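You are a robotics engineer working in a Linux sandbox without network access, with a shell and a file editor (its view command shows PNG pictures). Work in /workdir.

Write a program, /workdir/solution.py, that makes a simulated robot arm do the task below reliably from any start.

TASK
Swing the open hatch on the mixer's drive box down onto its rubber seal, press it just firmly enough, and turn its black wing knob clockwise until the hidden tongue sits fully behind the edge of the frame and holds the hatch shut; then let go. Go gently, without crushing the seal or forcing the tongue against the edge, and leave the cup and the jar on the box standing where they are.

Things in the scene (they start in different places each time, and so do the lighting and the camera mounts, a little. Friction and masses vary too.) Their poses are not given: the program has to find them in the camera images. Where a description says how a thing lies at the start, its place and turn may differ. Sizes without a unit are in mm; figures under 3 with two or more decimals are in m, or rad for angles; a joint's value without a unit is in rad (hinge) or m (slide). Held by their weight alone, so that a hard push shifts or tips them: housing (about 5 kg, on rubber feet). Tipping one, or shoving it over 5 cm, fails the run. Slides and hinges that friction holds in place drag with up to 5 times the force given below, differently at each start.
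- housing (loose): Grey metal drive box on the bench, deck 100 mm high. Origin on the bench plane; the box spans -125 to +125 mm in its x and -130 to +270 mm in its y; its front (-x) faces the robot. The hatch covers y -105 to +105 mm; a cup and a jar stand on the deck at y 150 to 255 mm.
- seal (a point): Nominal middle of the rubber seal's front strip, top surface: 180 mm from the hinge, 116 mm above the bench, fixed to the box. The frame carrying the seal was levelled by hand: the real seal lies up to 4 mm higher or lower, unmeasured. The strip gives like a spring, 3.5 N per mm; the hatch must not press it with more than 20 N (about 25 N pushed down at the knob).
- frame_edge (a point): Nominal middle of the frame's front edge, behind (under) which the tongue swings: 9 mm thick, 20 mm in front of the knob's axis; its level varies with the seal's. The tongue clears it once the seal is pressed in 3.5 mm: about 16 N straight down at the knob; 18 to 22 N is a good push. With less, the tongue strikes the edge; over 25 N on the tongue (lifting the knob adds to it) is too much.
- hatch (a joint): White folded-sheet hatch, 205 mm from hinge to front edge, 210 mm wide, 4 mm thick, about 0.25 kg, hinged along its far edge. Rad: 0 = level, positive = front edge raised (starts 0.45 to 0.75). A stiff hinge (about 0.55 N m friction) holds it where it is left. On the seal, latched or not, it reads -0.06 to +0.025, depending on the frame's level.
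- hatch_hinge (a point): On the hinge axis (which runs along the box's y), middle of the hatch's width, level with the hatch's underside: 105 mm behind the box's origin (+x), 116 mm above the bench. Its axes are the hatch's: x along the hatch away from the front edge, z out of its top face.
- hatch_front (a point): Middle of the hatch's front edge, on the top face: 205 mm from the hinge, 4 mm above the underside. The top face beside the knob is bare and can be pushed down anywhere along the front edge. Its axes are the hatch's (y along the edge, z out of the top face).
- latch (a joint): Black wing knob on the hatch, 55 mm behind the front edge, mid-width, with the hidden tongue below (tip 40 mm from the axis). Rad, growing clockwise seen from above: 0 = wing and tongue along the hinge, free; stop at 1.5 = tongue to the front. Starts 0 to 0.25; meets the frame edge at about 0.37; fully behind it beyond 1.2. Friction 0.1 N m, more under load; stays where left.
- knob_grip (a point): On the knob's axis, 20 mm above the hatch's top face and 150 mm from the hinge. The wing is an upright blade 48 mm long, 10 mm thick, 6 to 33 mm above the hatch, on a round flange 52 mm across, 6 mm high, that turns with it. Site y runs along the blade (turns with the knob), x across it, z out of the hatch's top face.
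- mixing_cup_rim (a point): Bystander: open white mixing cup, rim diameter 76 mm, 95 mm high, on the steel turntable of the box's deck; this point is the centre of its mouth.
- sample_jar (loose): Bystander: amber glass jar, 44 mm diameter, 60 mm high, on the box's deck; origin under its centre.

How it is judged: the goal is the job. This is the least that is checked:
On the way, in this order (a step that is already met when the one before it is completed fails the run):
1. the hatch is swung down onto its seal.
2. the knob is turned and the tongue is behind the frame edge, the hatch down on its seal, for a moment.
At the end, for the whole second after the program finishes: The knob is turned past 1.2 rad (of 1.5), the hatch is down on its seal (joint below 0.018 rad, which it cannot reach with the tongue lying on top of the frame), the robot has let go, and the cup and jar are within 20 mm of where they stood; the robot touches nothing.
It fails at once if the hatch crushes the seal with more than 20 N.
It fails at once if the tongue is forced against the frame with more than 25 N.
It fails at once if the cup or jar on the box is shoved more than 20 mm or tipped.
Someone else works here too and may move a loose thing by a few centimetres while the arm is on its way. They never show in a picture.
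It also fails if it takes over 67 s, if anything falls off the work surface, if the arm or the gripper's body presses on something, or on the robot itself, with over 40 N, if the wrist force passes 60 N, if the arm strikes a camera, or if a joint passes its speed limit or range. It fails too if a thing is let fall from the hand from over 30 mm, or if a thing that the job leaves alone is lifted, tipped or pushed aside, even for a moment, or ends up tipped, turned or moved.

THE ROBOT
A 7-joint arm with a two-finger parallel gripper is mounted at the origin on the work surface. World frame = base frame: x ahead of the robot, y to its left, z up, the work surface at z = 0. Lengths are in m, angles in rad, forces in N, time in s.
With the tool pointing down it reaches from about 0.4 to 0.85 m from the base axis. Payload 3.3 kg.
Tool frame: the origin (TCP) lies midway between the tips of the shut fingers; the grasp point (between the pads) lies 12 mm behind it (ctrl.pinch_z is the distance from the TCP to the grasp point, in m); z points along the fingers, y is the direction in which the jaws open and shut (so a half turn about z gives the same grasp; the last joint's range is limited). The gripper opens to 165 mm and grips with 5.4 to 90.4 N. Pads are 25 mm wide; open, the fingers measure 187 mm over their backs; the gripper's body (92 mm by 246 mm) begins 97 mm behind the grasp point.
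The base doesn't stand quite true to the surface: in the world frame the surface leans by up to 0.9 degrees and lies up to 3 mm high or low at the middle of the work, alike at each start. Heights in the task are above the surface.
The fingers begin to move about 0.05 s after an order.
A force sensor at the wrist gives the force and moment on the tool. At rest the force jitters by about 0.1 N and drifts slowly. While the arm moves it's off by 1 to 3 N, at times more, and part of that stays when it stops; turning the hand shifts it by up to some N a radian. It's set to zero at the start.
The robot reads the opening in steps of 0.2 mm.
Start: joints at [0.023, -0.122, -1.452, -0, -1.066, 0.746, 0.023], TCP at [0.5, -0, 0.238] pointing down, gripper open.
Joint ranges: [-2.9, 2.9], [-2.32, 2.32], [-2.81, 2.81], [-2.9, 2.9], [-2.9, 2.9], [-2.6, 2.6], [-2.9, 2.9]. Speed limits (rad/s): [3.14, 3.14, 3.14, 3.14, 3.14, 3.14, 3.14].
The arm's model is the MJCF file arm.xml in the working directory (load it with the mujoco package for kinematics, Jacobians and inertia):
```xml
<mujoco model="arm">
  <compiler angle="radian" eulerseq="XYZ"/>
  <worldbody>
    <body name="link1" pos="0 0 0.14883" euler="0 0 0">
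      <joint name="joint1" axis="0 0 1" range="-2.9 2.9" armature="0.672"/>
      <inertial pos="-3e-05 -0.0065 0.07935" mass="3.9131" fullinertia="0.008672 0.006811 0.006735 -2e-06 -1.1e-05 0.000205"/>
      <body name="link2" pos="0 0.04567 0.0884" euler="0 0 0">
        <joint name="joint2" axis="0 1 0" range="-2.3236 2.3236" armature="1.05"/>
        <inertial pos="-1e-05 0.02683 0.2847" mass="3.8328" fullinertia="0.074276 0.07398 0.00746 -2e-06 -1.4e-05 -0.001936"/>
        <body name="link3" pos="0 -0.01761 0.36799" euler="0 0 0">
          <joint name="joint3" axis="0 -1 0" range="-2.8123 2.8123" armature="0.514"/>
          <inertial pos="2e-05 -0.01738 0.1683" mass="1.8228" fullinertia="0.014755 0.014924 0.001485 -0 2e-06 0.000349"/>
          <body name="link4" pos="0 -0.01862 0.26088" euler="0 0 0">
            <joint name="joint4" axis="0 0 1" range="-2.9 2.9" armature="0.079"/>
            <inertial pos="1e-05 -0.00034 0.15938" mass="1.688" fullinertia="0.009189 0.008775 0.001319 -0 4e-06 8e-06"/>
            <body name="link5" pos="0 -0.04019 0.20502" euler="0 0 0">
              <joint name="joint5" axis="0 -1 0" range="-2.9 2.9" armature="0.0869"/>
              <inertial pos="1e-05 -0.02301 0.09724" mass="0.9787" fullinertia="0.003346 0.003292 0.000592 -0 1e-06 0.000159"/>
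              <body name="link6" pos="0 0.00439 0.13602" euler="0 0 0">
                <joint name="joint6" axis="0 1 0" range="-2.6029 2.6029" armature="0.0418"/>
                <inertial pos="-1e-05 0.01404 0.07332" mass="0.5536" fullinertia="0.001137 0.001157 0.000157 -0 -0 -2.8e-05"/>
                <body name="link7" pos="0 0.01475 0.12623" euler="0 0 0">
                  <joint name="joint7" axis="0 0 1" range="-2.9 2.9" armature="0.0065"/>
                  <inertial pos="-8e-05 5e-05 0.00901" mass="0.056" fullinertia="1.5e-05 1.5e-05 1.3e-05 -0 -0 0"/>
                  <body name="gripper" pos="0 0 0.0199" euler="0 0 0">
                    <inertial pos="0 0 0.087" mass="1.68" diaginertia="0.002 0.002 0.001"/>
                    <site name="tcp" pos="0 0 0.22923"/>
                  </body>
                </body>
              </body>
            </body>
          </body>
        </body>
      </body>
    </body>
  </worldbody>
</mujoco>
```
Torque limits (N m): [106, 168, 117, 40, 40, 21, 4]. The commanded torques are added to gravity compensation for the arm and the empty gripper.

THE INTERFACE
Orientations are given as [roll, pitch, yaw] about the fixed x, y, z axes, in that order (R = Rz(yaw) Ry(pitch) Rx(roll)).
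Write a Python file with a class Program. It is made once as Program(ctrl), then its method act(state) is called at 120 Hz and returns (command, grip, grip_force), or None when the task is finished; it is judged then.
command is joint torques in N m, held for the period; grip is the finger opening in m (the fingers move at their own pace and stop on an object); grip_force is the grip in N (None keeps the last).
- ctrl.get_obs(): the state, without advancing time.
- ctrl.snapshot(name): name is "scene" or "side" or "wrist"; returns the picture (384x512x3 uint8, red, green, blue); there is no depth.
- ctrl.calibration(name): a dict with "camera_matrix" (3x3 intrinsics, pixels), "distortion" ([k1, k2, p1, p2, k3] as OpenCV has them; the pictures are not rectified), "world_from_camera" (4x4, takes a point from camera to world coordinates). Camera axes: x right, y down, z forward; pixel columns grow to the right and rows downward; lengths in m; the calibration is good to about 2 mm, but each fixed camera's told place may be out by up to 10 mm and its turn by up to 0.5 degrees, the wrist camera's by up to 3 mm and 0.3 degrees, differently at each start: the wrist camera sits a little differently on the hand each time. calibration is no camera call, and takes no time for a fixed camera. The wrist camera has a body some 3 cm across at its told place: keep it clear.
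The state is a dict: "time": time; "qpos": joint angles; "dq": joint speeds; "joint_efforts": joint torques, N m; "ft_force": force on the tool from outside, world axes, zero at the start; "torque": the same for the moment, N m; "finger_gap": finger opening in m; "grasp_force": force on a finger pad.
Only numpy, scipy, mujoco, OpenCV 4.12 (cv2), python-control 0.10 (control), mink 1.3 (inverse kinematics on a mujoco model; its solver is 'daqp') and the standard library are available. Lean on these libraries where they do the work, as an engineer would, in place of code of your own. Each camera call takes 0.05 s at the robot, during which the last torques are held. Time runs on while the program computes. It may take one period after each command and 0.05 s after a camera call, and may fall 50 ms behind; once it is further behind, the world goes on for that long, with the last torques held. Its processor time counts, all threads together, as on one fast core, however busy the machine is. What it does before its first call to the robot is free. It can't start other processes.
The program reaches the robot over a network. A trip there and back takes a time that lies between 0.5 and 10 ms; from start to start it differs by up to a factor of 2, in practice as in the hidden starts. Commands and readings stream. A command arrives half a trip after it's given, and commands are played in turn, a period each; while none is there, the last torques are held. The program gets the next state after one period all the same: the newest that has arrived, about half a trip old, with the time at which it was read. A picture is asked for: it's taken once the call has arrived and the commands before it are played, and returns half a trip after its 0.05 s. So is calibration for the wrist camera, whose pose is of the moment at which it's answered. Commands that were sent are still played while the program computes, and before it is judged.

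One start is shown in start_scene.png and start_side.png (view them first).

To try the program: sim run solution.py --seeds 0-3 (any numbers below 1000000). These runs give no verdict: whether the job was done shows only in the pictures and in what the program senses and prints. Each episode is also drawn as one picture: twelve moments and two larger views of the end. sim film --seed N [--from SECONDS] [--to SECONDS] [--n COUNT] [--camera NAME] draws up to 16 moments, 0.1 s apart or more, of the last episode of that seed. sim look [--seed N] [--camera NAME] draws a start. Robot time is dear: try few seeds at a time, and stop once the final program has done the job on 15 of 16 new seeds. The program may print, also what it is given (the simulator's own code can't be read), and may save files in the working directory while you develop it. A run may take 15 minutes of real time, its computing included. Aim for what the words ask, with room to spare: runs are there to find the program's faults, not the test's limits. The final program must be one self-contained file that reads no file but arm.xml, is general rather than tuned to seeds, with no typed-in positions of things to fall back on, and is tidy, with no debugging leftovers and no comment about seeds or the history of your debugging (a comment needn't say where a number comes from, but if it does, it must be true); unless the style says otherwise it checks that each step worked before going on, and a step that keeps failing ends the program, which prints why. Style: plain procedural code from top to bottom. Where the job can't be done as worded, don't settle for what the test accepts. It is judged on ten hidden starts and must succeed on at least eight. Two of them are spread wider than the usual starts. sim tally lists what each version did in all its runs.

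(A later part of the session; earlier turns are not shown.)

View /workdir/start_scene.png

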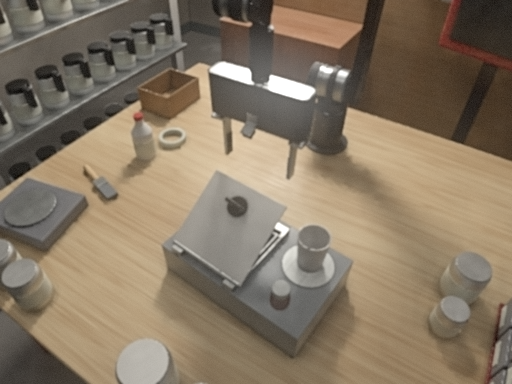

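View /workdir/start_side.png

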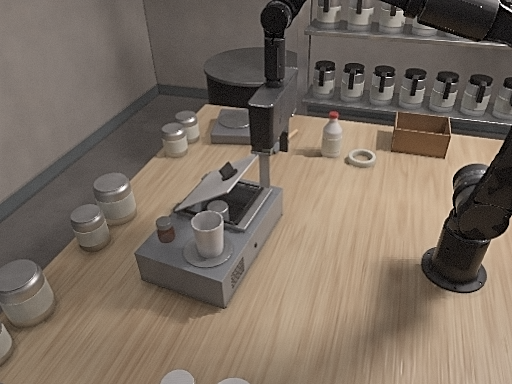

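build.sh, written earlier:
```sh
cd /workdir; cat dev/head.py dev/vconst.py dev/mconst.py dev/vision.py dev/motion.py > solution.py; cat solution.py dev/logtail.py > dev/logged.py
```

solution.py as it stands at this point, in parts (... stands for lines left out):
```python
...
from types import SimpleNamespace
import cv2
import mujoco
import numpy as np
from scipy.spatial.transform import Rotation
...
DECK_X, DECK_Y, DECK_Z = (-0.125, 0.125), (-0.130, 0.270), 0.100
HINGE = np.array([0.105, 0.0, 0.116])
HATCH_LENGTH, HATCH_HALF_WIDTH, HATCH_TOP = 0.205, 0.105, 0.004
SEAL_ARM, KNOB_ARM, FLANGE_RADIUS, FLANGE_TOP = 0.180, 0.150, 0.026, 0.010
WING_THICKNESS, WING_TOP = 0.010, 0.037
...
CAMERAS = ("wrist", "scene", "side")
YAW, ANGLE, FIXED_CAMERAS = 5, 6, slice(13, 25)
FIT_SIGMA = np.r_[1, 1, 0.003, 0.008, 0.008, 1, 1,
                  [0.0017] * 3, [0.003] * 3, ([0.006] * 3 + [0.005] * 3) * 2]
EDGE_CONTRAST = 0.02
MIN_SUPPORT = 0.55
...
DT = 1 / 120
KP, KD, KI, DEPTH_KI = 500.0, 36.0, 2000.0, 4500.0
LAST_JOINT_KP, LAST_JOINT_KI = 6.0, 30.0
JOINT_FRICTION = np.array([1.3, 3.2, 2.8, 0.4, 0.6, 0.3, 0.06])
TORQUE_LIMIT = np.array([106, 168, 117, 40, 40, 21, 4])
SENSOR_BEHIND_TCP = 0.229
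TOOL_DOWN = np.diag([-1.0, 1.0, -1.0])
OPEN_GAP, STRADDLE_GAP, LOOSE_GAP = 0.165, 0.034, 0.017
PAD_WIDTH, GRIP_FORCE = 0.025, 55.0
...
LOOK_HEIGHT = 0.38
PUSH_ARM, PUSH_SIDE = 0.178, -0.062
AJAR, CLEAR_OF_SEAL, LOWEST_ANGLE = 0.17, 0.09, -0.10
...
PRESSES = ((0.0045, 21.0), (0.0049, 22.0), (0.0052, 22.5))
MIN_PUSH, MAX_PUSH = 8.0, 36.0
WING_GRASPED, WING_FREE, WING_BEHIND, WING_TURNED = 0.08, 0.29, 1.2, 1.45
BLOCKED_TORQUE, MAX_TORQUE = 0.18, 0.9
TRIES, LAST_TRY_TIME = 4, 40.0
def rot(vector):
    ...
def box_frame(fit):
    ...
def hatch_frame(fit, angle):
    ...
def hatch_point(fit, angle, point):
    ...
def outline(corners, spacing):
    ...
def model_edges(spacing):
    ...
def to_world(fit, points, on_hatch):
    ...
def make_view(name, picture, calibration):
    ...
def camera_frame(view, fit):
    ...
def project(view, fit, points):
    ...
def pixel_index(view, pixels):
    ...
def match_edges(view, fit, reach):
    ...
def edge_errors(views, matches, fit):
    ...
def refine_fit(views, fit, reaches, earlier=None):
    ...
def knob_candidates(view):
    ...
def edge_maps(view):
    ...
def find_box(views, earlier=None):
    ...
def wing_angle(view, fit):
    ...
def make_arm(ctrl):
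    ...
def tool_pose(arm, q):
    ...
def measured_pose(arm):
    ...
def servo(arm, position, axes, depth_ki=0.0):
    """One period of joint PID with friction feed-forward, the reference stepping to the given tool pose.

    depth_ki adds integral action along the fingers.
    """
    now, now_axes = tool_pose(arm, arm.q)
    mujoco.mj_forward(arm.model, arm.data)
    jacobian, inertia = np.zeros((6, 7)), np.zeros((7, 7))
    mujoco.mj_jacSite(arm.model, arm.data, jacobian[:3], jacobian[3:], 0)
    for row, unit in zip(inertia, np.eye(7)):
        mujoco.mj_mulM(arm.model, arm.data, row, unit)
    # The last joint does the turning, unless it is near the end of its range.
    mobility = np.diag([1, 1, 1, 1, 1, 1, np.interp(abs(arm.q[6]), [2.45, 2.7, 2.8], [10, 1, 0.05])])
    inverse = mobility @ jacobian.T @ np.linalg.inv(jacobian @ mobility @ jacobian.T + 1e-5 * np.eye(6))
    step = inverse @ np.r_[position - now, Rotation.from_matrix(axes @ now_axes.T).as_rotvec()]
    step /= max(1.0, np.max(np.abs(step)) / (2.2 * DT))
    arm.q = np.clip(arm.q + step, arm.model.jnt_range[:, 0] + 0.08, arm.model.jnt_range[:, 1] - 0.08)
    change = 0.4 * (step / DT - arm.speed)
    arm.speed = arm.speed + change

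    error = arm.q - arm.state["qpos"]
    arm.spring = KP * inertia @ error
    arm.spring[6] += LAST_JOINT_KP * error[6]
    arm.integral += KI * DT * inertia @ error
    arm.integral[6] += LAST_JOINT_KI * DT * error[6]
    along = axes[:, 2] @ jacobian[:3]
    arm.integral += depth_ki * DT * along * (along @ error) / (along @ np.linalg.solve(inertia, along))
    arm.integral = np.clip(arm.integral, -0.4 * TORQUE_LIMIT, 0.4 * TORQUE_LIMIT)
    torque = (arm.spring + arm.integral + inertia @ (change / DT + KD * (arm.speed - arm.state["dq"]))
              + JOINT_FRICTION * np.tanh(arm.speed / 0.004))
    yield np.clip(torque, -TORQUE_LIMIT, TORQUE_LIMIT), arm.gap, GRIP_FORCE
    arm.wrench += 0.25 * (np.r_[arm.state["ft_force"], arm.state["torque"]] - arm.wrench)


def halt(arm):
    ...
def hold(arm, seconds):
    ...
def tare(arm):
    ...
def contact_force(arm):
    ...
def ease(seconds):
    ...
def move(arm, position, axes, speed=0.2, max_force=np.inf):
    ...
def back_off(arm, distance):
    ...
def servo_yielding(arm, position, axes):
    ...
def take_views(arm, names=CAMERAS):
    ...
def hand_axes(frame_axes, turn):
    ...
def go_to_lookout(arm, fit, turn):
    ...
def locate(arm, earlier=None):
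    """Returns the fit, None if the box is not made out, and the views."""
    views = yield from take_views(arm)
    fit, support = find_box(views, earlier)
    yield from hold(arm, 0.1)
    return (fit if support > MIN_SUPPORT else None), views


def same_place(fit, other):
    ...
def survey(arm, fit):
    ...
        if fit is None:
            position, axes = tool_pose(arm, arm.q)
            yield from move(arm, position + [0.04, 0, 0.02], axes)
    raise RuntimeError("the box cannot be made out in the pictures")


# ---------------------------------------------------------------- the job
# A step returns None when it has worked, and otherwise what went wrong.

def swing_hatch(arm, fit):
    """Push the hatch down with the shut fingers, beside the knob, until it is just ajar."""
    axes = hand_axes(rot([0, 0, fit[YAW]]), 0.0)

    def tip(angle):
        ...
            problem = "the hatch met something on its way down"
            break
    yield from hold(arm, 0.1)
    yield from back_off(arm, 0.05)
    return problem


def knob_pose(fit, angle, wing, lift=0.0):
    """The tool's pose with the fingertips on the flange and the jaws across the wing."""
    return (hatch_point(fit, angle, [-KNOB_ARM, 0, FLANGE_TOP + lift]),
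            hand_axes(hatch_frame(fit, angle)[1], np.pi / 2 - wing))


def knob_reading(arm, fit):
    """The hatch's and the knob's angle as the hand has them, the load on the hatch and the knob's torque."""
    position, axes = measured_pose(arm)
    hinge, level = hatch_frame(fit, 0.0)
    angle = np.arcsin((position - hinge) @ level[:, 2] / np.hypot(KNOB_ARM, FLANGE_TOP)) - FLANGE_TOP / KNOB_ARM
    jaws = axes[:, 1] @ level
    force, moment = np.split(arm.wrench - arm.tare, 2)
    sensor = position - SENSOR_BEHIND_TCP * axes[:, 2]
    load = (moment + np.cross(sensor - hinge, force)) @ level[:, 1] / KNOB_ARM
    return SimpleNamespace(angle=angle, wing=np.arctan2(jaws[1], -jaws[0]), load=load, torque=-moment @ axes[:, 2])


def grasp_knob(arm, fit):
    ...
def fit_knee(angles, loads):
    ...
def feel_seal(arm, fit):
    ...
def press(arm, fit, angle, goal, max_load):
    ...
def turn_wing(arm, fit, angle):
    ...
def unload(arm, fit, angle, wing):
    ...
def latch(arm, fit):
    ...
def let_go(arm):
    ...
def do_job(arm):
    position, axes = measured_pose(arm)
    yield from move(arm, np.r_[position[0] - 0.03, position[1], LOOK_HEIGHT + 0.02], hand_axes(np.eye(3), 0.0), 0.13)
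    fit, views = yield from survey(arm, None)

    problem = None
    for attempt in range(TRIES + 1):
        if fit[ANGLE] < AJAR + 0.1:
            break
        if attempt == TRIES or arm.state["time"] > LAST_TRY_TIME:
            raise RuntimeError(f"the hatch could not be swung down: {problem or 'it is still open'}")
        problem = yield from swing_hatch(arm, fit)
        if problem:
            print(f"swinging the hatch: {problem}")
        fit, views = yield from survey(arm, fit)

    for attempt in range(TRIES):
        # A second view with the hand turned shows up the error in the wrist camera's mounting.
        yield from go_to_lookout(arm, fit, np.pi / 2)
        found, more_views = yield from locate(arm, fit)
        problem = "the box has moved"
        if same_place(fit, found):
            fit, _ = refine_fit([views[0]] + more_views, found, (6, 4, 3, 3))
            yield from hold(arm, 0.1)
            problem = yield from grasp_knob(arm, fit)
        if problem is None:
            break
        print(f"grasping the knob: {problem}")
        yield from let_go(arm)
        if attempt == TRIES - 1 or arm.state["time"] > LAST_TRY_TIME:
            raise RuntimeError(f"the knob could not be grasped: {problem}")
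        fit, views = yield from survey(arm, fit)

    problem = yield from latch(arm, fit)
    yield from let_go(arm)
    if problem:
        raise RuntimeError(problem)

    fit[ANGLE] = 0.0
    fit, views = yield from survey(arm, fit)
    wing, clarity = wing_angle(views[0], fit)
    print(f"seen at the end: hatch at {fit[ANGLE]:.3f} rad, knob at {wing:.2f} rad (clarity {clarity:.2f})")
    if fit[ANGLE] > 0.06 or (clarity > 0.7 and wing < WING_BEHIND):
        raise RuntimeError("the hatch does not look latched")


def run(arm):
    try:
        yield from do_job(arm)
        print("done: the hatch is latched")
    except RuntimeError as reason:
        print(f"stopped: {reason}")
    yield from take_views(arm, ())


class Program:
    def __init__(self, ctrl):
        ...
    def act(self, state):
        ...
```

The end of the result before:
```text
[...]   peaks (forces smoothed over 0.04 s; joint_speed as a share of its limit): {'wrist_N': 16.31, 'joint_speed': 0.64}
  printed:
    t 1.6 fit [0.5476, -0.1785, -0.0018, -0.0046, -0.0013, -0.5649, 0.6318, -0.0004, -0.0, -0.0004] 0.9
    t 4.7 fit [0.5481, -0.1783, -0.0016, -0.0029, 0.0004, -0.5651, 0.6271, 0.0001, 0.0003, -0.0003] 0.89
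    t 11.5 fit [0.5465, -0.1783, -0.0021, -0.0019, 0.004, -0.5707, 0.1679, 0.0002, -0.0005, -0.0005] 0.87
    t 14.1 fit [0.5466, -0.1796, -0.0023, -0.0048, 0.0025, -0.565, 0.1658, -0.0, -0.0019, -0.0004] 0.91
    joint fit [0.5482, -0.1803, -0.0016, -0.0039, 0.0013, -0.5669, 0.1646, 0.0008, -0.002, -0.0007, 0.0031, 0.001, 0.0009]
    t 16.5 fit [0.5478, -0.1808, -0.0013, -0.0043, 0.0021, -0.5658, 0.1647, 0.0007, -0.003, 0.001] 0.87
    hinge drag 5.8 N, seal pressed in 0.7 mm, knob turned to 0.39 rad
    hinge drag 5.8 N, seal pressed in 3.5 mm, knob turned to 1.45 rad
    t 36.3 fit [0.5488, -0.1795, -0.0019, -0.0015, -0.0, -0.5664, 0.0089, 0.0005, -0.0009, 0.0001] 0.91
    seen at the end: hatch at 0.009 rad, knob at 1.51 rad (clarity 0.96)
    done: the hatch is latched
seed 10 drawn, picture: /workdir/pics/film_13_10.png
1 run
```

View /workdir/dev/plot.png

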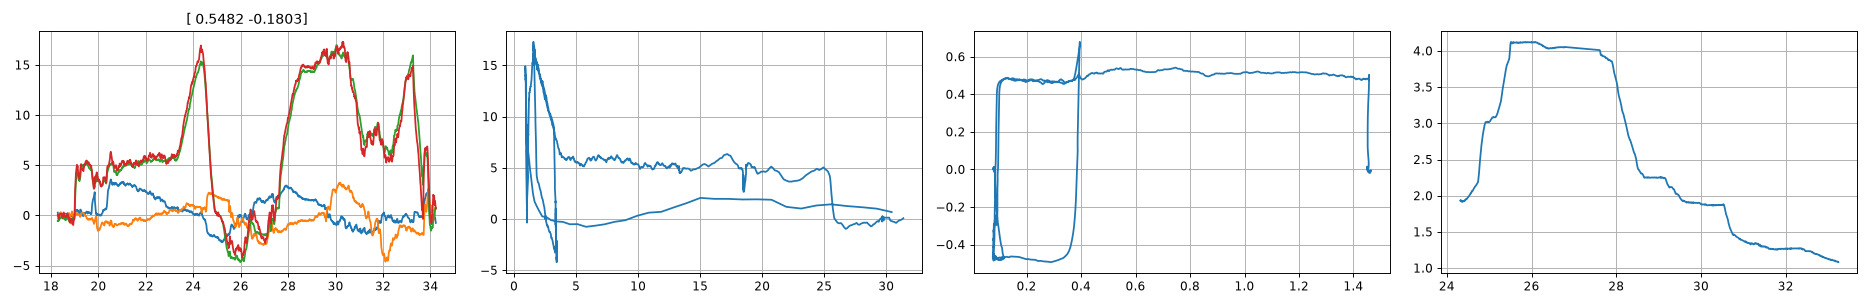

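```bash
cd /workdir; python - <<'E'
s=open('dev/motion.py').read()
s=s.replace("""# The last joint does the turning, unless it is near the end of its range.
    mobility = np.diag([1, 1, 1, 1, 1, 1, np.interp(abs(arm.q[6]), [2.45, 2.7, 2.8], [10, 1, 0.05])])
    inverse = mobility @ jacobian.T @ np.linalg.inv(jacobian @ mobility @ jacobian.T + 1e-5 * np.eye(6))""","inverse = jacobian.T @ np.linalg.inv(jacobian @ jacobian.T + 1e-5 * np.eye(6))")
s=s.replace('''def knob_pose(''','''def grasp_side(fit):
    """Which of the two ways round (+1 or -1) to grasp the wing, to keep the last joint within its range."""
    knob = hatch_point(fit, 0.0, [-KNOB_ARM, 0, 0])
    return 1 if fit[YAW] - np.arctan2(knob[1], knob[0]) < 0.9 else -1


def knob_pose(''')
s=s.replace("np.pi / 2 - wing","grasp_side(fit) * np.pi / 2 - wing").replace("jaws = axes[:, 1] @ level","jaws = grasp_side(fit) * axes[:, 1] @ level")
s=s.replace("go_to_lookout(arm, fit, np.pi / 2)","go_to_lookout(arm, fit, grasp_side(fit) * np.pi / 2)")
open('dev/motion.py','w').write(s)
E
sh dev/build.sh; sed 's/knob\[0\]) < 0.9/knob[0]) < 0.5/' dev/logged.py > dev/fault1.py; sim run dev/fault1.py --seeds 9; sed -n '1,50p;250,420p' solution.py
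```

```text
seed 9: ran (37.71 s, 1.8 s of it while the program computed)
  peaks (forces smoothed over 0.04 s; joint_speed as a share of its limit): {'wrist_N': 20.05, 'joint_speed': 0.64}
  printed:
    t 1.6 fit [0.5552, -0.1734, -0.0004, -0.0027, 0.0012, 0.3648, 0.4604, -0.0006, 0.0, 0.001] 0.93
    t 5.0 fit [0.5556, -0.1738, -0.0003, -0.005, -0.0001, 0.3677, 0.4594, -0.0001, 0.0004, 0.0002] 0.94
    t 11.1 fit [0.5553, -0.1736, -0.0002, -0.0031, 0.0016, 0.3663, 0.1732, -0.0003, -0.0003, 0.0015] 0.9
    t 13.6 fit [0.5551, -0.1735, 0.0003, -0.004, 0.0026, 0.3655, 0.171, -0.0009, -0.0005, 0.0018] 0.89
    joint fit [0.5544, -0.1733, 0.0008, -0.0044, 0.0038, 0.3658, 0.1669, -0.0008, 0.0, 0.0014, -0.0004, -0.0008, -0.0011]
    t 16.0 fit [0.5548, -0.1734, 0.0008, -0.0057, 0.0003, 0.3675, 0.1752, -0.0005, -0.0008, 0.0012] 0.85
    hinge drag 5.4 N, seal pressed in 4.5 mm, knob turned to 1.45 rad
    t 35.4 fit [0.5553, -0.173, 0.0, 0.0005, -0.0031, 0.3669, 0.0092, -0.0003, -0.0002, 0.0011] 0.9
    seen at the end: hatch at 0.009 rad, knob at 1.47 rad (clarity 0.91)
    done: the hatch is latched
seed 9 drawn, picture: /workdir/pics/film_14_9.png
1 run
"""Shut the mixer's hatch on its seal and latch it with the wing knob.

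The box is found by fitting its edges in the camera pictures. The shut fingers swing the hatch
nearly down. The hand then grasps the wing with its fingertips on the flange, feels where the seal
begins, presses a set depth beyond that, and turns the knob at that height.
"""
from types import SimpleNamespace

import cv2
import mujoco
import numpy as np
from scipy.spatial.transform import Rotation

# Geometry in m. Hatch frame: origin on the hinge, x away from the front edge, z out of the top face.
DECK_X, DECK_Y, DECK_Z = (-0.125, 0.125), (-0.130, 0.270), 0.100
HINGE = np.array([0.105, 0.0, 0.116])
HATCH_LENGTH, HATCH_HALF_WIDTH, HATCH_TOP = 0.205, 0.105, 0.004
SEAL_ARM, KNOB_ARM, FLANGE_RADIUS, FLANGE_TOP = 0.180, 0.150, 0.026, 0.010
WING_THICKNESS, WING_TOP = 0.010, 0.037

# A fit is [box x, y, z, roll, pitch, yaw, hatch angle] and a shift and a turn for each camera.
CAMERAS = ("wrist", "scene", "side")
YAW, ANGLE, FIXED_CAMERAS = 5, 6, slice(13, 25)
FIT_SIGMA = np.r_[1, 1, 0.003, 0.008, 0.008, 1, 1,
                  [0.0017] * 3, [0.003] * 3, ([0.006] * 3 + [0.005] * 3) * 2]
EDGE_CONTRAST = 0.02
MIN_SUPPORT = 0.55

# The arm's servo. The gains are per unit of inertia; the last joint is driven harder.
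DT = 1 / 120
KP, KD, KI, DEPTH_KI = 500.0, 36.0, 2000.0, 4500.0
LAST_JOINT_KP, LAST_JOINT_KI = 6.0, 30.0
JOINT_FRICTION = np.array([1.3, 3.2, 2.8, 0.4, 0.6, 0.3, 0.06])
TORQUE_LIMIT = np.array([106, 168, 117, 40, 40, 21, 4])
SENSOR_BEHIND_TCP = 0.229
TOOL_DOWN = np.diag([-1.0, 1.0, -1.0])
OPEN_GAP, STRADDLE_GAP, LOOSE_GAP = 0.165, 0.034, 0.017
PAD_WIDTH, GRIP_FORCE = 0.025, 55.0

# The job. Loads are moments about the hinge, given as N straight down at the knob.
LOOK_HEIGHT = 0.38
PUSH_ARM, PUSH_SIDE = 0.178, -0.062
AJAR, CLEAR_OF_SEAL, LOWEST_ANGLE = 0.17, 0.09, -0.10
# Depth in the seal and cap on the load over the drag, for each try. The tongue clears at
# 3.5 mm (14.7 N) and the seal is crushed at 5.7 mm (24 N).
PRESSES = ((0.0045, 21.0), (0.0049, 22.0), (0.0052, 22.5))
MIN_PUSH, MAX_PUSH = 8.0, 36.0
WING_GRASPED, WING_FREE, WING_BEHIND, WING_TURNED = 0.08, 0.29, 1.2, 1.45
BLOCKED_TORQUE, MAX_TORQUE = 0.18, 0.9
TRIES, LAST_TRY_TIME = 4, 40.0
    for eye, ray in (candidate for view in views for candidate in knob_candidates(view)):
        knobs = shapes[:, -1]
        origins = eye + np.outer((knobs[:, 2] - eye[2]) / ray[2], ray) - knobs
        score = np.zeros(len(shapes))
        for view, edges in zip(views, maps):
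            pixels, ahead = np.split(project(view, blank, shapes[:, :-1] + origins[:, None]), 2, axis=1)
            along = ahead - pixels
            direction = np.rint(np.arctan2(along[..., 1], along[..., 0]) * 8 / np.pi).astype(int) % 8
            rows, cols, clear = pixel_index(view, pixels)
            score += np.sum((edges[direction, rows, cols] - 0.3) * clear, axis=1)
        best = np.argmax(score)
        guess = blank.copy()
        guess[:3], guess[YAW], guess[ANGLE] = origins[best], yaws[best // len(angles)], angles[best % len(angles)]
        guesses.append((score[best], guess))
    guesses.sort(key=lambda guess: -guess[0])
    fits = [refine_fit(views, guess, (10, 8, 5, 3, 3), earlier) for _, guess in guesses[:2]]
    if earlier is not None:
        fits.append(refine_fit(views, earlier, (5, 4, 3, 3), earlier))
    return max(fits, key=lambda result: result[1], default=(blank, 0.0))


def wing_angle(view, fit):
    """The knob's angle from the edges that cross its flange, seen from above, and how clear they are (0 to 1)."""
    hinge, axes = hatch_frame(fit, fit[ANGLE])
    centre = hinge + axes @ [-KNOB_ARM, 0, FLANGE_TOP]
    middle, *ends = project(view, fit, np.array([centre, centre + 0.001 * axes[:, 0], centre + 0.001 * axes[:, 1]]))
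    per_mm = np.array(ends) - middle
    grid = np.mgrid[-15:16, -15:16].reshape(2, -1).T
    rows, cols, clear = pixel_index(view, middle + grid[np.hypot(*grid.T) < 15] @ per_mm)
    gradients = np.c_[view.gx[rows, cols, 0], view.gy[rows, cols, 0]][clear] @ per_mm.T
    (weak, strong), directions = np.linalg.eigh(gradients.T @ gradients)
    across = directions[:, 1]
    return (np.arctan2(-across[1], across[0]) + 0.8) % np.pi - 0.8, 1 - (weak + 1e-9) / (strong + 1e-9)


# ---------------------------------------------------------------- arm
# Functions that take time are generators: each yield is one period's command.

def make_arm(ctrl):
    model = mujoco.MjModel.from_xml_path("arm.xml")
    data = mujoco.MjData(model)
    state = ctrl.get_obs()
    return SimpleNamespace(ctrl=ctrl, model=model, data=data, state=state, q=np.array(state["qpos"]),
                           speed=np.zeros(7), integral=np.zeros(7), spring=np.zeros(7), gap=OPEN_GAP,
                           wrench=np.zeros(6), tare=np.zeros(6), slide=np.zeros(3))


def tool_pose(arm, q):
    arm.data.qpos[:] = q
    mujoco.mj_kinematics(arm.model, arm.data)
    return arm.data.site_xpos[0].copy(), arm.data.site_xmat[0].reshape(3, 3).copy()


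def measured_pose(arm):
    return tool_pose(arm, arm.state["qpos"])


def servo(arm, position, axes, depth_ki=0.0):
    """One period of joint PID with friction feed-forward, the reference stepping to the given tool pose.

    depth_ki adds integral action along the fingers.
    """
    now, now_axes = tool_pose(arm, arm.q)
    mujoco.mj_forward(arm.model, arm.data)
    jacobian, inertia = np.zeros((6, 7)), np.zeros((7, 7))
    mujoco.mj_jacSite(arm.model, arm.data, jacobian[:3], jacobian[3:], 0)
    for row, unit in zip(inertia, np.eye(7)):
        mujoco.mj_mulM(arm.model, arm.data, row, unit)
    inverse = jacobian.T @ np.linalg.inv(jacobian @ jacobian.T + 1e-5 * np.eye(6))
    step = inverse @ np.r_[position - now, Rotation.from_matrix(axes @ now_axes.T).as_rotvec()]
    step /= max(1.0, np.max(np.abs(step)) / (2.2 * DT))
    arm.q = np.clip(arm.q + step, arm.model.jnt_range[:, 0] + 0.08, arm.model.jnt_range[:, 1] - 0.08)
    change = 0.4 * (step / DT - arm.speed)
    arm.speed = arm.speed + change

    error = arm.q - arm.state["qpos"]
    arm.spring = KP * inertia @ error
    arm.spring[6] += LAST_JOINT_KP * error[6]
    arm.integral += KI * DT * inertia @ error
    arm.integral[6] += LAST_JOINT_KI * DT * error[6]
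    along = axes[:, 2] @ jacobian[:3]
    arm.integral += depth_ki * DT * along * (along @ error) / (along @ np.linalg.solve(inertia, along))
    arm.integral = np.clip(arm.integral, -0.4 * TORQUE_LIMIT, 0.4 * TORQUE_LIMIT)
    torque = (arm.spring + arm.integral + inertia @ (change / DT + KD * (arm.speed - arm.state["dq"]))
              + JOINT_FRICTION * np.tanh(arm.speed / 0.004))
    yield np.clip(torque, -TORQUE_LIMIT, TORQUE_LIMIT), arm.gap, GRIP_FORCE
    arm.wrench += 0.25 * (np.r_[arm.state["ft_force"], arm.state["torque"]] - arm.wrench)


def halt(arm):
    """Make the present pose the reference, keeping the torque that holds it."""
    arm.q = np.array(arm.state["qpos"])
    arm.integral += arm.spring
    arm.spring, arm.speed = np.zeros(7), np.zeros(7)


def hold(arm, seconds):
    position, axes = tool_pose(arm, arm.q)
    for _ in range(round(seconds / DT)):
        yield from servo(arm, position, axes)


def tare(arm):
    readings = []
    for _ in range(25):
        yield from hold(arm, DT)
        readings.append(arm.wrench.copy())
    arm.tare = np.mean(readings[10:], axis=0)


def contact_force(arm):
    return (arm.wrench - arm.tare)[:3]


def ease(seconds):
    """A smooth run from 0 to 1, one value a period."""
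    u = np.linspace(0, 1, round(seconds / DT) + 1)[1:]
    return u ** 3 * (10 - 15 * u + 6 * u ** 2)


def move(arm, position, axes, speed=0.2, max_force=np.inf):
    """Move straight to a pose. Returns False if a contact stopped it."""
    start, start_axes = tool_pose(arm, arm.q)
    turn = Rotation.from_matrix(axes @ start_axes.T).as_rotvec()
    for u in ease(max(0.5, np.linalg.norm(position - start) / speed, np.linalg.norm(turn) / 0.95)):
        yield from servo(arm, start + u * (position - start), rot(u * turn) @ start_axes)
        if np.linalg.norm(contact_force(arm)) > max_force:
            halt(arm)
            return False
    return True


def back_off(arm, distance):
    position, axes = tool_pose(arm, arm.q)
    yield from move(arm, position - distance * axes[:, 2], axes, speed=0.07)


def servo_yielding(arm, position, axes):
    """Servo, firm along the fingers but giving way across them, so that the knob's axis centres the hand."""
    across = axes[:, :2] @ axes[:, :2].T @ contact_force(arm)
    size = np.linalg.norm(across)
    arm.slide += across / max(size, 1e-6) * np.clip(size - 2.0, 0, 6) * DT / 500
    arm.slide -= axes[:, 2] * (axes[:, 2] @ arm.slide)
    yield from servo(arm, position + arm.slide, axes, DEPTH_KI)


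# ---------------------------------------------------------------- looking

def take_views(arm, names=CAMERAS):
    """Come to rest with no torque commanded, so that the arm stays put during the pause, and take pictures."""
    yield from hold(arm, 0.3)
    for share in np.linspace(1, 0, 8):
        yield share * arm.integral, arm.gap, GRIP_FORCE
    arm.integral = np.zeros(7)
    shots = [(name, arm.ctrl.snapshot(name), arm.ctrl.calibration(name)) for name in names]
    return [make_view(*shot) for shot in shots]


def hand_axes(frame_axes, turn):
    """The hand pointing down a frame's z; with no turn the jaws lie along y and the camera is on the +x side."""
    return frame_axes @ rot([0, 0, turn]) @ TOOL_DOWN


def go_to_lookout(arm, fit, turn):
    """Rise, and bring the wrist camera over the hatch."""
    position, axes = tool_pose(arm, arm.q)
    clear_height = hatch_point(fit, fit[ANGLE], [-HATCH_LENGTH, 0, WING_TOP])[2] + 0.02
    if position[2] < max(clear_height, 0.19):
        yield from move(arm, np.r_[position[:2], max(clear_height, 0.22)], axes)
    axes = hand_axes(rot([0, 0, fit[YAW]]), turn)
    knob = hatch_point(fit, fit[ANGLE], [-KNOB_ARM, 0, 0])
```

```bash
cd /workdir; python - <<'E'
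s=open('dev/motion.py').read()
a=s.index('def take_views'); b=s.index('def hand_axes')
s=s[:a]+s[b:]
s=s.replace('''def tare(arm):''','''def rest(arm):
    """Settle, then fade the torques out, so that the arm stays put while no commands come."""
    yield from hold(arm, 0.3)
    for share in np.linspace(1, 0, 8):
        yield share * arm.integral, arm.gap, GRIP_FORCE
    arm.integral = np.zeros(7)


def tare(arm):''')
s=s.replace('''    views = yield from take_views(arm)
''','''    yield from rest(arm)
    views = [make_view(name, arm.ctrl.snapshot(name), arm.ctrl.calibration(name)) for name in CAMERAS]
''').replace("yield from take_views(arm, ())","yield from rest(arm)")
s=s.replace('''# A step returns None when it has worked, and otherwise what went wrong.''','''# swing_hatch, grasp_knob and latch return None when they have worked, and otherwise what went wrong.''')
open('dev/motion.py','w').write(s)
E
sh dev/build.sh; sim run solution.py --seeds 100-103; sim run solution.py --seeds 104-107
```

```text
seed 100: ran (36.55 s, 1.82 s of it while the program computed)
  peaks (forces smoothed over 0.04 s; joint_speed as a share of its limit): {'wrist_N': 20.34, 'joint_speed': 0.63}
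  printed:
    hinge drag 5.8 N, seal pressed in 4.5 mm, knob turned to 1.45 rad
    seen at the end: hatch at -0.010 rad, knob at 1.47 rad (clarity 0.98)
    done: the hatch is latched
seed 101: ran (35.78 s, 1.97 s of it while the program computed)
  peaks (forces smoothed over 0.04 s; joint_speed as a share of its limit): {'wrist_N': 20.64, 'joint_speed': 0.64}
  printed:
    hinge drag 4.9 N, seal pressed in 4.5 mm, knob turned to 1.45 rad
    seen at the end: hatch at 0.011 rad, knob at 1.46 rad (clarity 0.98)
    done: the hatch is latched
seed 102: ran (35.07 s, 2.17 s of it while the program computed)
  peaks (forces smoothed over 0.04 s; joint_speed as a share of its limit): {'wrist_N': 22.91, 'joint_speed': 0.65}
  printed:
    hinge drag 5.3 N, seal pressed in 4.5 mm, knob turned to 1.45 rad
    seen at the end: hatch at 0.008 rad, knob at 1.45 rad (clarity 0.96)
    done: the hatch is latched
seed 103: ran (37.06 s, 1.87 s of it while the program computed)
  peaks (forces smoothed over 0.04 s; joint_speed as a share of its limit): {'wrist_N': 21.07, 'joint_speed': 0.62}
  printed:
    hinge drag 5.5 N, seal pressed in 4.5 mm, knob turned to 1.45 rad
    seen at the end: hatch at -0.028 rad, knob at 1.49 rad (clarity 0.97)
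    done: the hatch is latched
seed 100 drawn, picture: /workdir/pics/film_18_100.png
seed 101 drawn, picture: /workdir/pics/film_18_101.png
seed 102 drawn, picture: /workdir/pics/film_18_102.png
seed 103 drawn, picture: /workdir/pics/film_18_103.png
4 run
seed 104: ran (37.29 s, 1.95 s of it while the program computed)
  peaks (forces smoothed over 0.04 s; joint_speed as a share of its limit): {'wrist_N': 22.29, 'joint_speed': 0.65}
  printed:
    hinge drag 6.4 N, seal pressed in 4.5 mm, knob turned to 1.45 rad
    seen at the end: hatch at -0.015 rad, knob at 1.46 rad (clarity 0.95)
    done: the hatch is latched
seed 105: ran (36.23 s, 2.07 s of it while the program computed)
  peaks (forces smoothed over 0.04 s; joint_speed as a share of its limit): {'wrist_N': 20.59, 'joint_speed': 0.65}
  printed:
    hinge drag 4.7 N, seal pressed in 4.5 mm, knob turned to 1.45 rad
    seen at the end: hatch at -0.021 rad, knob at 1.45 rad (clarity 0.96)
    done: the hatch is latched
seed 106: ran (38.86 s, 2.43 s of it while the program computed)
  peaks (forces smoothed over 0.04 s; joint_speed as a share of its limit): {'wrist_N': 22.19, 'joint_speed': 0.64}
  printed:
    hinge drag 6.4 N, seal pressed in 4.5 mm, knob turned to 1.45 rad
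    seen at the end: hatch at -0.016 rad, knob at 1.44 rad (clarity 0.89)
    done: the hatch is latched
seed 107: ran (34.77 s, 2.0 s of it while the program computed)
  peaks (forces smoothed over 0.04 s; joint_speed as a share of its limit): {'wrist_N': 23.18, 'joint_speed': 0.65}
  printed:
    hinge drag 6.0 N, seal pressed in 4.5 mm, knob turned to 1.46 rad
    seen at the end: hatch at 0.004 rad, knob at 1.34 rad (clarity 0.57)
    done: the hatch is latched
seed 104 drawn, picture: /workdir/pics/film_22_104.png
seed 105 drawn, picture: /workdir/pics/film_22_105.png
seed 106 drawn, picture: /workdir/pics/film_22_106.png
seed 107 drawn, picture: /workdir/pics/film_22_107.png
4 run
```

View /workdir/pics/film_22_107.png

```bash
cd /workdir; sim run solution.py --seeds 108-111; sim run solution.py --seeds 112-115
```

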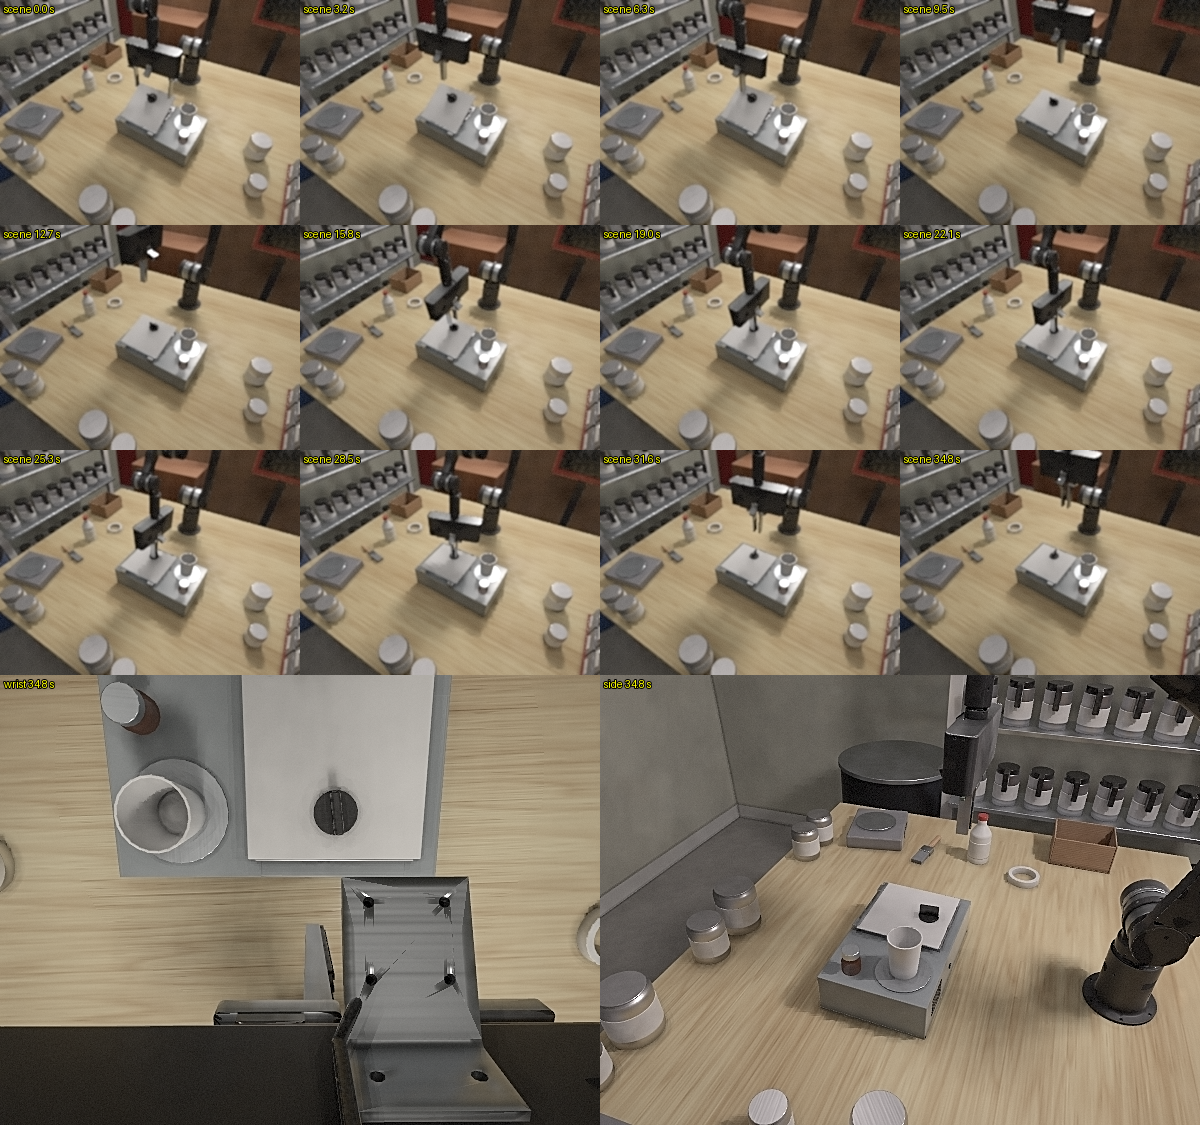

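```text
seed 108: ran (34.82 s, 2.18 s of it while the program computed)
  peaks (forces smoothed over 0.04 s; joint_speed as a share of its limit): {'wrist_N': 21.07, 'joint_speed': 0.65}
  printed:
    hinge drag 3.8 N, seal pressed in 4.5 mm, knob turned to 1.45 rad
    seen at the end: hatch at 0.005 rad, knob at 1.44 rad (clarity 0.74)
    done: the hatch is latched
seed 109: ran (35.63 s, 1.82 s of it while the program computed)
  peaks (forces smoothed over 0.04 s; joint_speed as a share of its limit): {'wrist_N': 20.44, 'joint_speed': 0.65}
  printed:
    hinge drag 5.8 N, seal pressed in 4.5 mm, knob turned to 1.45 rad
    seen at the end: hatch at 0.008 rad, knob at 1.41 rad (clarity 0.92)
    done: the hatch is latched
seed 110: ran (36.72 s, 2.08 s of it while the program computed)
  peaks (forces smoothed over 0.04 s; joint_speed as a share of its limit): {'wrist_N': 20.05, 'joint_speed': 0.63}
  printed:
    hinge drag 6.5 N, seal pressed in 4.5 mm, knob turned to 1.45 rad
    seen at the end: hatch at -0.014 rad, knob at 1.46 rad (clarity 0.98)
    done: the hatch is latched
seed 111: ran (37.41 s, 2.29 s of it while the program computed)
  peaks (forces smoothed over 0.04 s; joint_speed as a share of its limit): {'wrist_N': 21.96, 'joint_speed': 0.64}
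  printed:
    hinge drag 6.6 N, seal pressed in 4.5 mm, knob turned to 1.45 rad
    seen at the end: hatch at -0.023 rad, knob at 1.45 rad (clarity 0.98)
    done: the hatch is latched
seed 108 drawn, picture: /workdir/pics/film_26_108.png
seed 109 drawn, picture: /workdir/pics/film_26_109.png
seed 110 drawn, picture: /workdir/pics/film_26_110.png
seed 111 drawn, picture: /workdir/pics/film_26_111.png
4 run
seed 112: ran (38.18 s, 2.24 s of it while the program computed)
  peaks (forces smoothed over 0.04 s; joint_speed as a share of its limit): {'wrist_N': 21.15, 'joint_speed': 0.63}
  printed:
    hinge drag 6.5 N, seal pressed in 4.5 mm, knob turned to 1.46 rad
    seen at the end: hatch at -0.032 rad, knob at 1.45 rad (clarity 0.96)
    done: the hatch is latched
seed 113: ran (36.4 s, 2.12 s of it while the program computed)
  peaks (forces smoothed over 0.04 s; joint_speed as a share of its limit): {'wrist_N': 22.65, 'joint_speed': 0.63}
  printed:
    hinge drag 5.5 N, seal pressed in 4.5 mm, knob turned to 1.45 rad
    seen at the end: hatch at -0.025 rad, knob at 1.46 rad (clarity 0.95)
    done: the hatch is latched
seed 114: ran (36.53 s, 2.11 s of it while the program computed)
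  peaks (forces smoothed over 0.04 s; joint_speed as a share of its limit): {'wrist_N': 23.14, 'joint_speed': 0.61}
  printed:
    hinge drag 5.7 N, seal pressed in 4.5 mm, knob turned to 1.45 rad
    seen at the end: hatch at -0.022 rad, knob at 1.44 rad (clarity 0.97)
    done: the hatch is latched
seed 115: ran (35.32 s, 1.76 s of it while the program computed)
  peaks (forces smoothed over 0.04 s; joint_speed as a share of its limit): {'wrist_N': 24.23, 'joint_speed': 0.65}
  printed:
    hinge drag 5.5 N, seal pressed in 4.5 mm, knob turned to 1.45 rad
    seen at the end: hatch at -0.025 rad, knob at 1.46 rad (clarity 0.97)
    done: the hatch is latched
seed 112 drawn, picture: /workdir/pics/film_30_112.png
seed 113 drawn, picture: /workdir/pics/film_30_113.png
seed 114 drawn, picture: /workdir/pics/film_30_114.png
seed 115 drawn, picture: /workdir/pics/film_30_115.png
4 run
```

```bash
cd /workdir; python - <<'E'
import cv2,glob,numpy as np
T=[]
for s in range(100,116):
    im=cv2.imread(glob.glob(f'pics/film_*_{s}.png')[0])
    t=np.vstack([im[675:900,50:500],np.hstack([im[30:200,50:275],im[480:650,950:1175]])]); cv2.putText(t,str(s),(400,20),0,.7,(0,0,255),2); T.append(t)
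cv2.imwrite('dev/o.png',np.vstack([np.hstack(T[i:i+4]) for i in range(0,16,4)]))
E
sim tally; grep -n -i "seed\|debug\|open(" solution.py; sed -n '/^def do_job/,$p' solution.py
```

View /workdir/dev/o.png

```text
version 1, dev/probe.py: 2 runs, on seeds 0-1; peak wrist force 2 N, highest fall 0 mm, largest shift of a thing to be left alone 0 mm
version 2, dev/logged.py: 1 runs, on seeds 0; peak wrist force 23 N, highest fall 0 mm, largest shift of a thing to be left alone 0 mm
version 3, dev/logged.py: 3 runs, on seeds 1-3; peak wrist force 23 N, highest fall 0 mm, largest shift of a thing to be left alone 0 mm
version 4, dev/logged.py: 4 runs, on seeds 4-7; peak wrist force 22 N, highest fall 0 mm, largest shift of a thing to be left alone 0 mm
version 5, dev/fault1.py: 1 runs, on seeds 8; peak wrist force 14 N, highest fall 0 mm, largest shift of a thing to be left alone 0 mm
version 6, dev/fault2.py: 1 runs, on seeds 9; peak wrist force 20 N, highest fall 0 mm, largest shift of a thing to be left alone 0 mm
version 7, dev/fault1.py: 1 runs, on seeds 10; peak wrist force 16 N, highest fall 0 mm, largest shift of a thing to be left alone 0 mm
version 8, dev/fault1.py: 1 runs, on seeds 9; peak wrist force 20 N, highest fall 0 mm, largest shift of a thing to be left alone 0 mm
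version 9, solution.py as it stands: 16 runs, on seeds 100-115; peak wrist force 24 N, highest fall 0 mm, largest shift of a thing to be left alone 0 mm
def do_job(arm):
    position, axes = measured_pose(arm)
    yield from move(arm, np.r_[position[0] - 0.03, position[1], LOOK_HEIGHT + 0.02], hand_axes(np.eye(3), 0.0), 0.13)
    fit, views = yield from survey(arm, None)

    problem = None
    for attempt in range(TRIES + 1):
        if fit[ANGLE] < AJAR + 0.1:
            break
        if attempt == TRIES or arm.state["time"] > LAST_TRY_TIME:
            raise RuntimeError(f"the hatch could not be swung down: {problem or 'it is still open'}")
        problem = yield from swing_hatch(arm, fit)
        if problem:
            print(f"swinging the hatch: {problem}")
        fit, views = yield from survey(arm, fit)

    for attempt in range(TRIES):
        # A second view with the hand turned shows up the error in the wrist camera's mounting.
        yield from go_to_lookout(arm, fit, grasp_side(fit) * np.pi / 2)
        found, more_views = yield from locate(arm, fit)
        problem = "the box has moved"
        if same_place(fit, found):
            fit, _ = refine_fit([views[0]] + more_views, found, (6, 4, 3, 3))
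            yield from hold(arm, 0.1)
            problem = yield from grasp_knob(arm, fit)
        if problem is None:
            break
        print(f"grasping the knob: {problem}")
        yield from let_go(arm)
        if attempt == TRIES - 1 or arm.state["time"] > LAST_TRY_TIME:
            raise RuntimeError(f"the knob could not be grasped: {problem}")
        fit, views = yield from survey(arm, fit)

    problem = yield from latch(arm, fit)
    yield from let_go(arm)
    if problem:
        raise RuntimeError(problem)

    fit[ANGLE] = 0.0
    fit, views = yield from survey(arm, fit)
    wing, clarity = wing_angle(views[0], fit)
    print(f"seen at the end: hatch at {fit[ANGLE]:.3f} rad, knob at {wing:.2f} rad (clarity {clarity:.2f})")
    if fit[ANGLE] > 0.06 or (clarity > 0.7 and wing < WING_BEHIND):
        raise RuntimeError("the hatch does not look latched")


def run(arm):
    try:
        yield from do_job(arm)
        print("done: the hatch is latched")
    except RuntimeError as reason:
        print(f"stopped: {reason}")
    yield from rest(arm)


class Program:
    def __init__(self, ctrl):
        self.arm = make_arm(ctrl)
        self.commands = run(self.arm)

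    def act(self, state):
        self.arm.state = state
        return next(self.commands, None)
```

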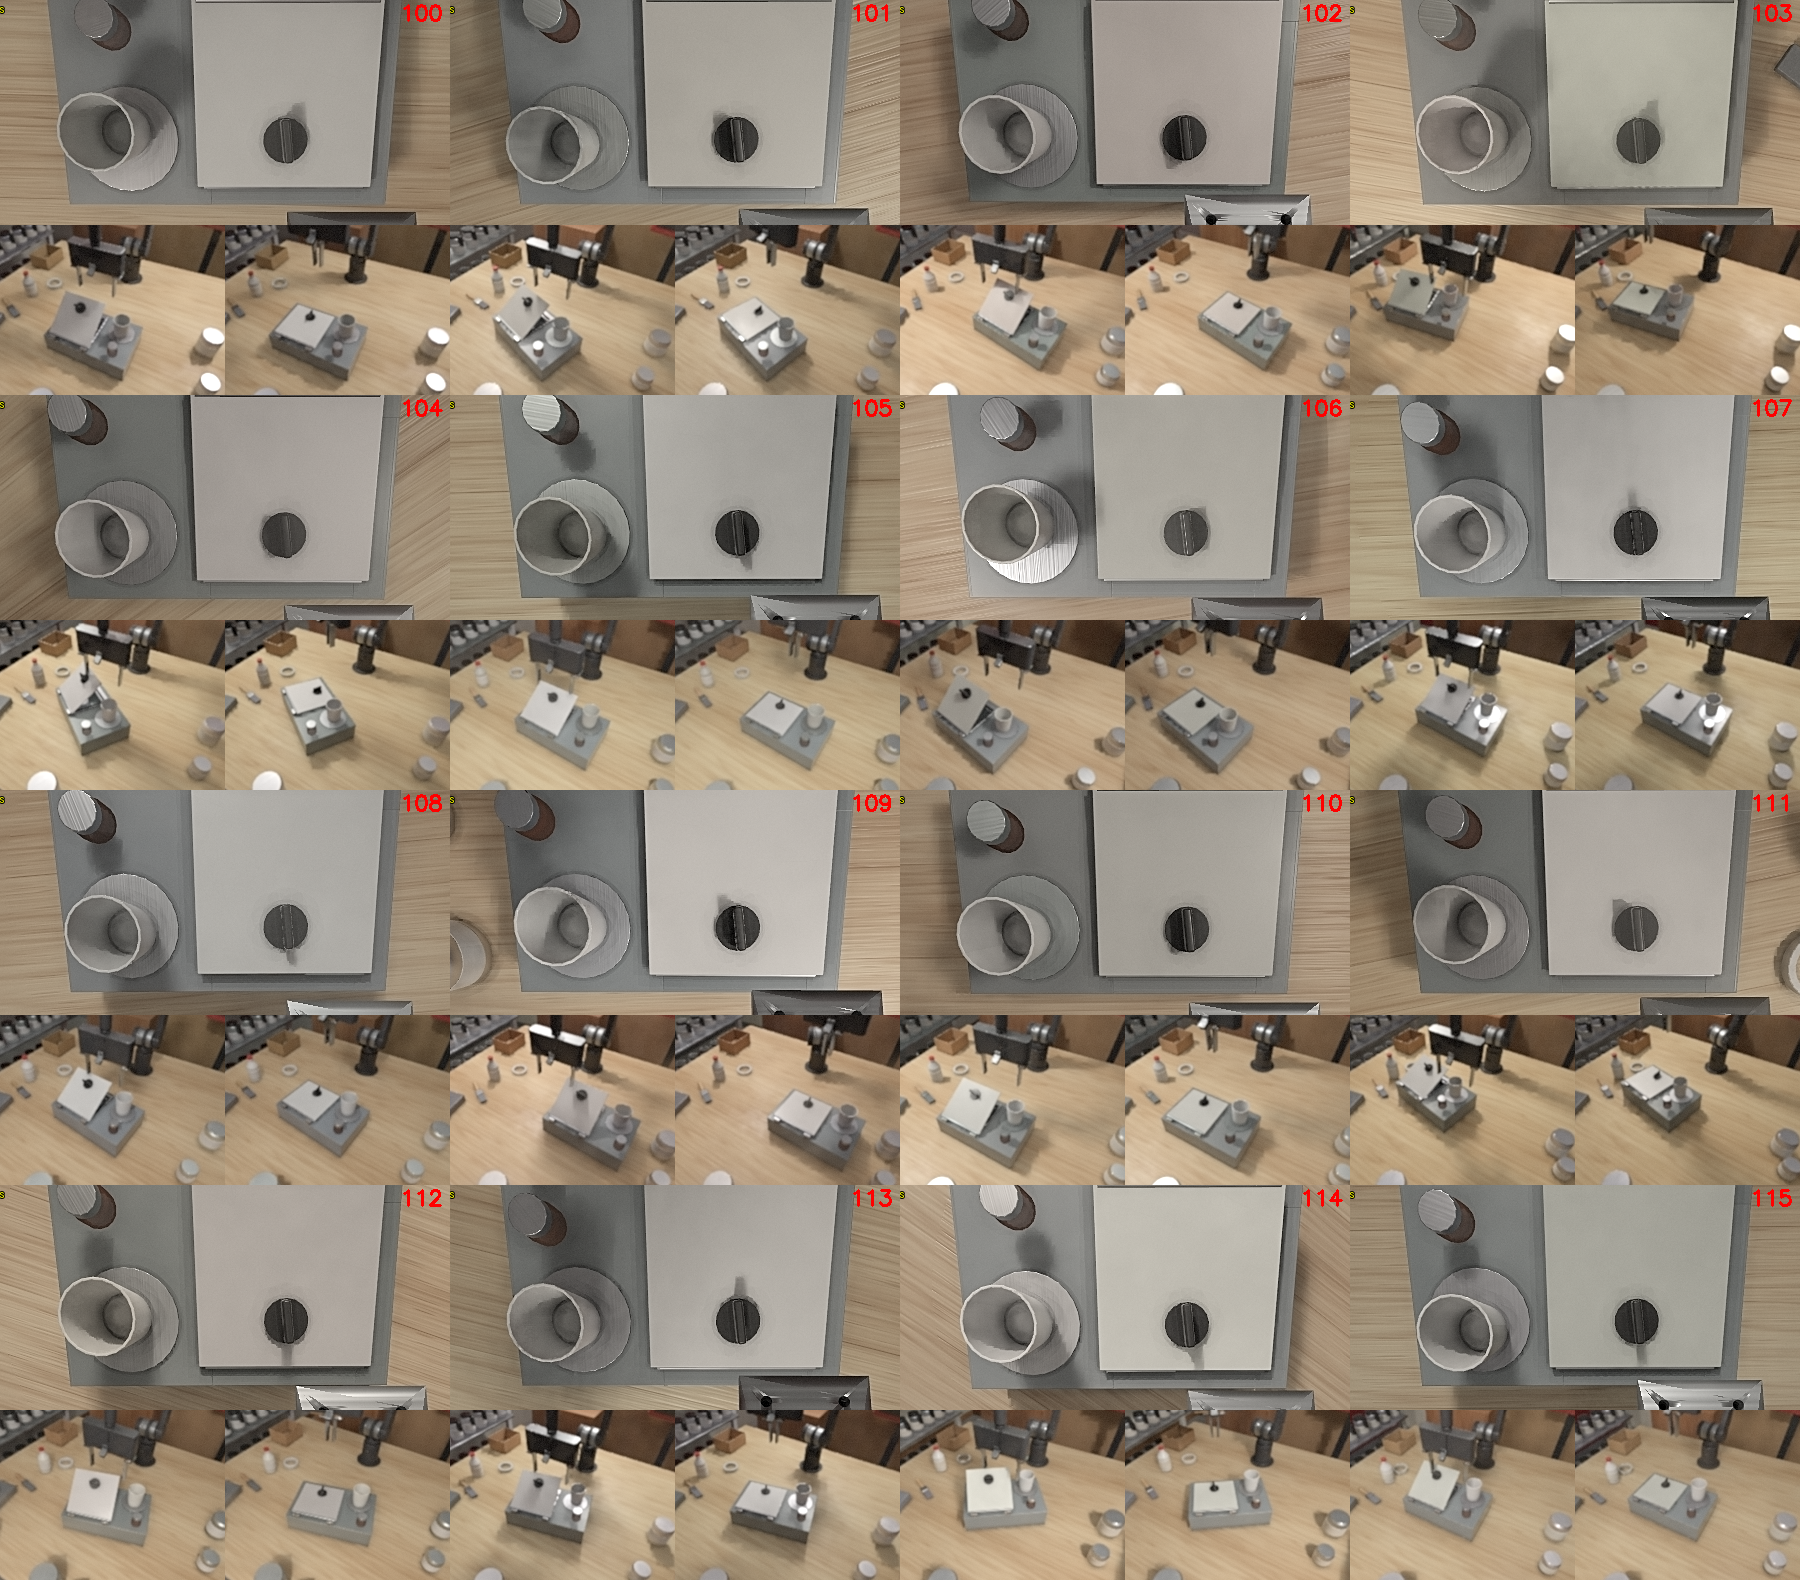

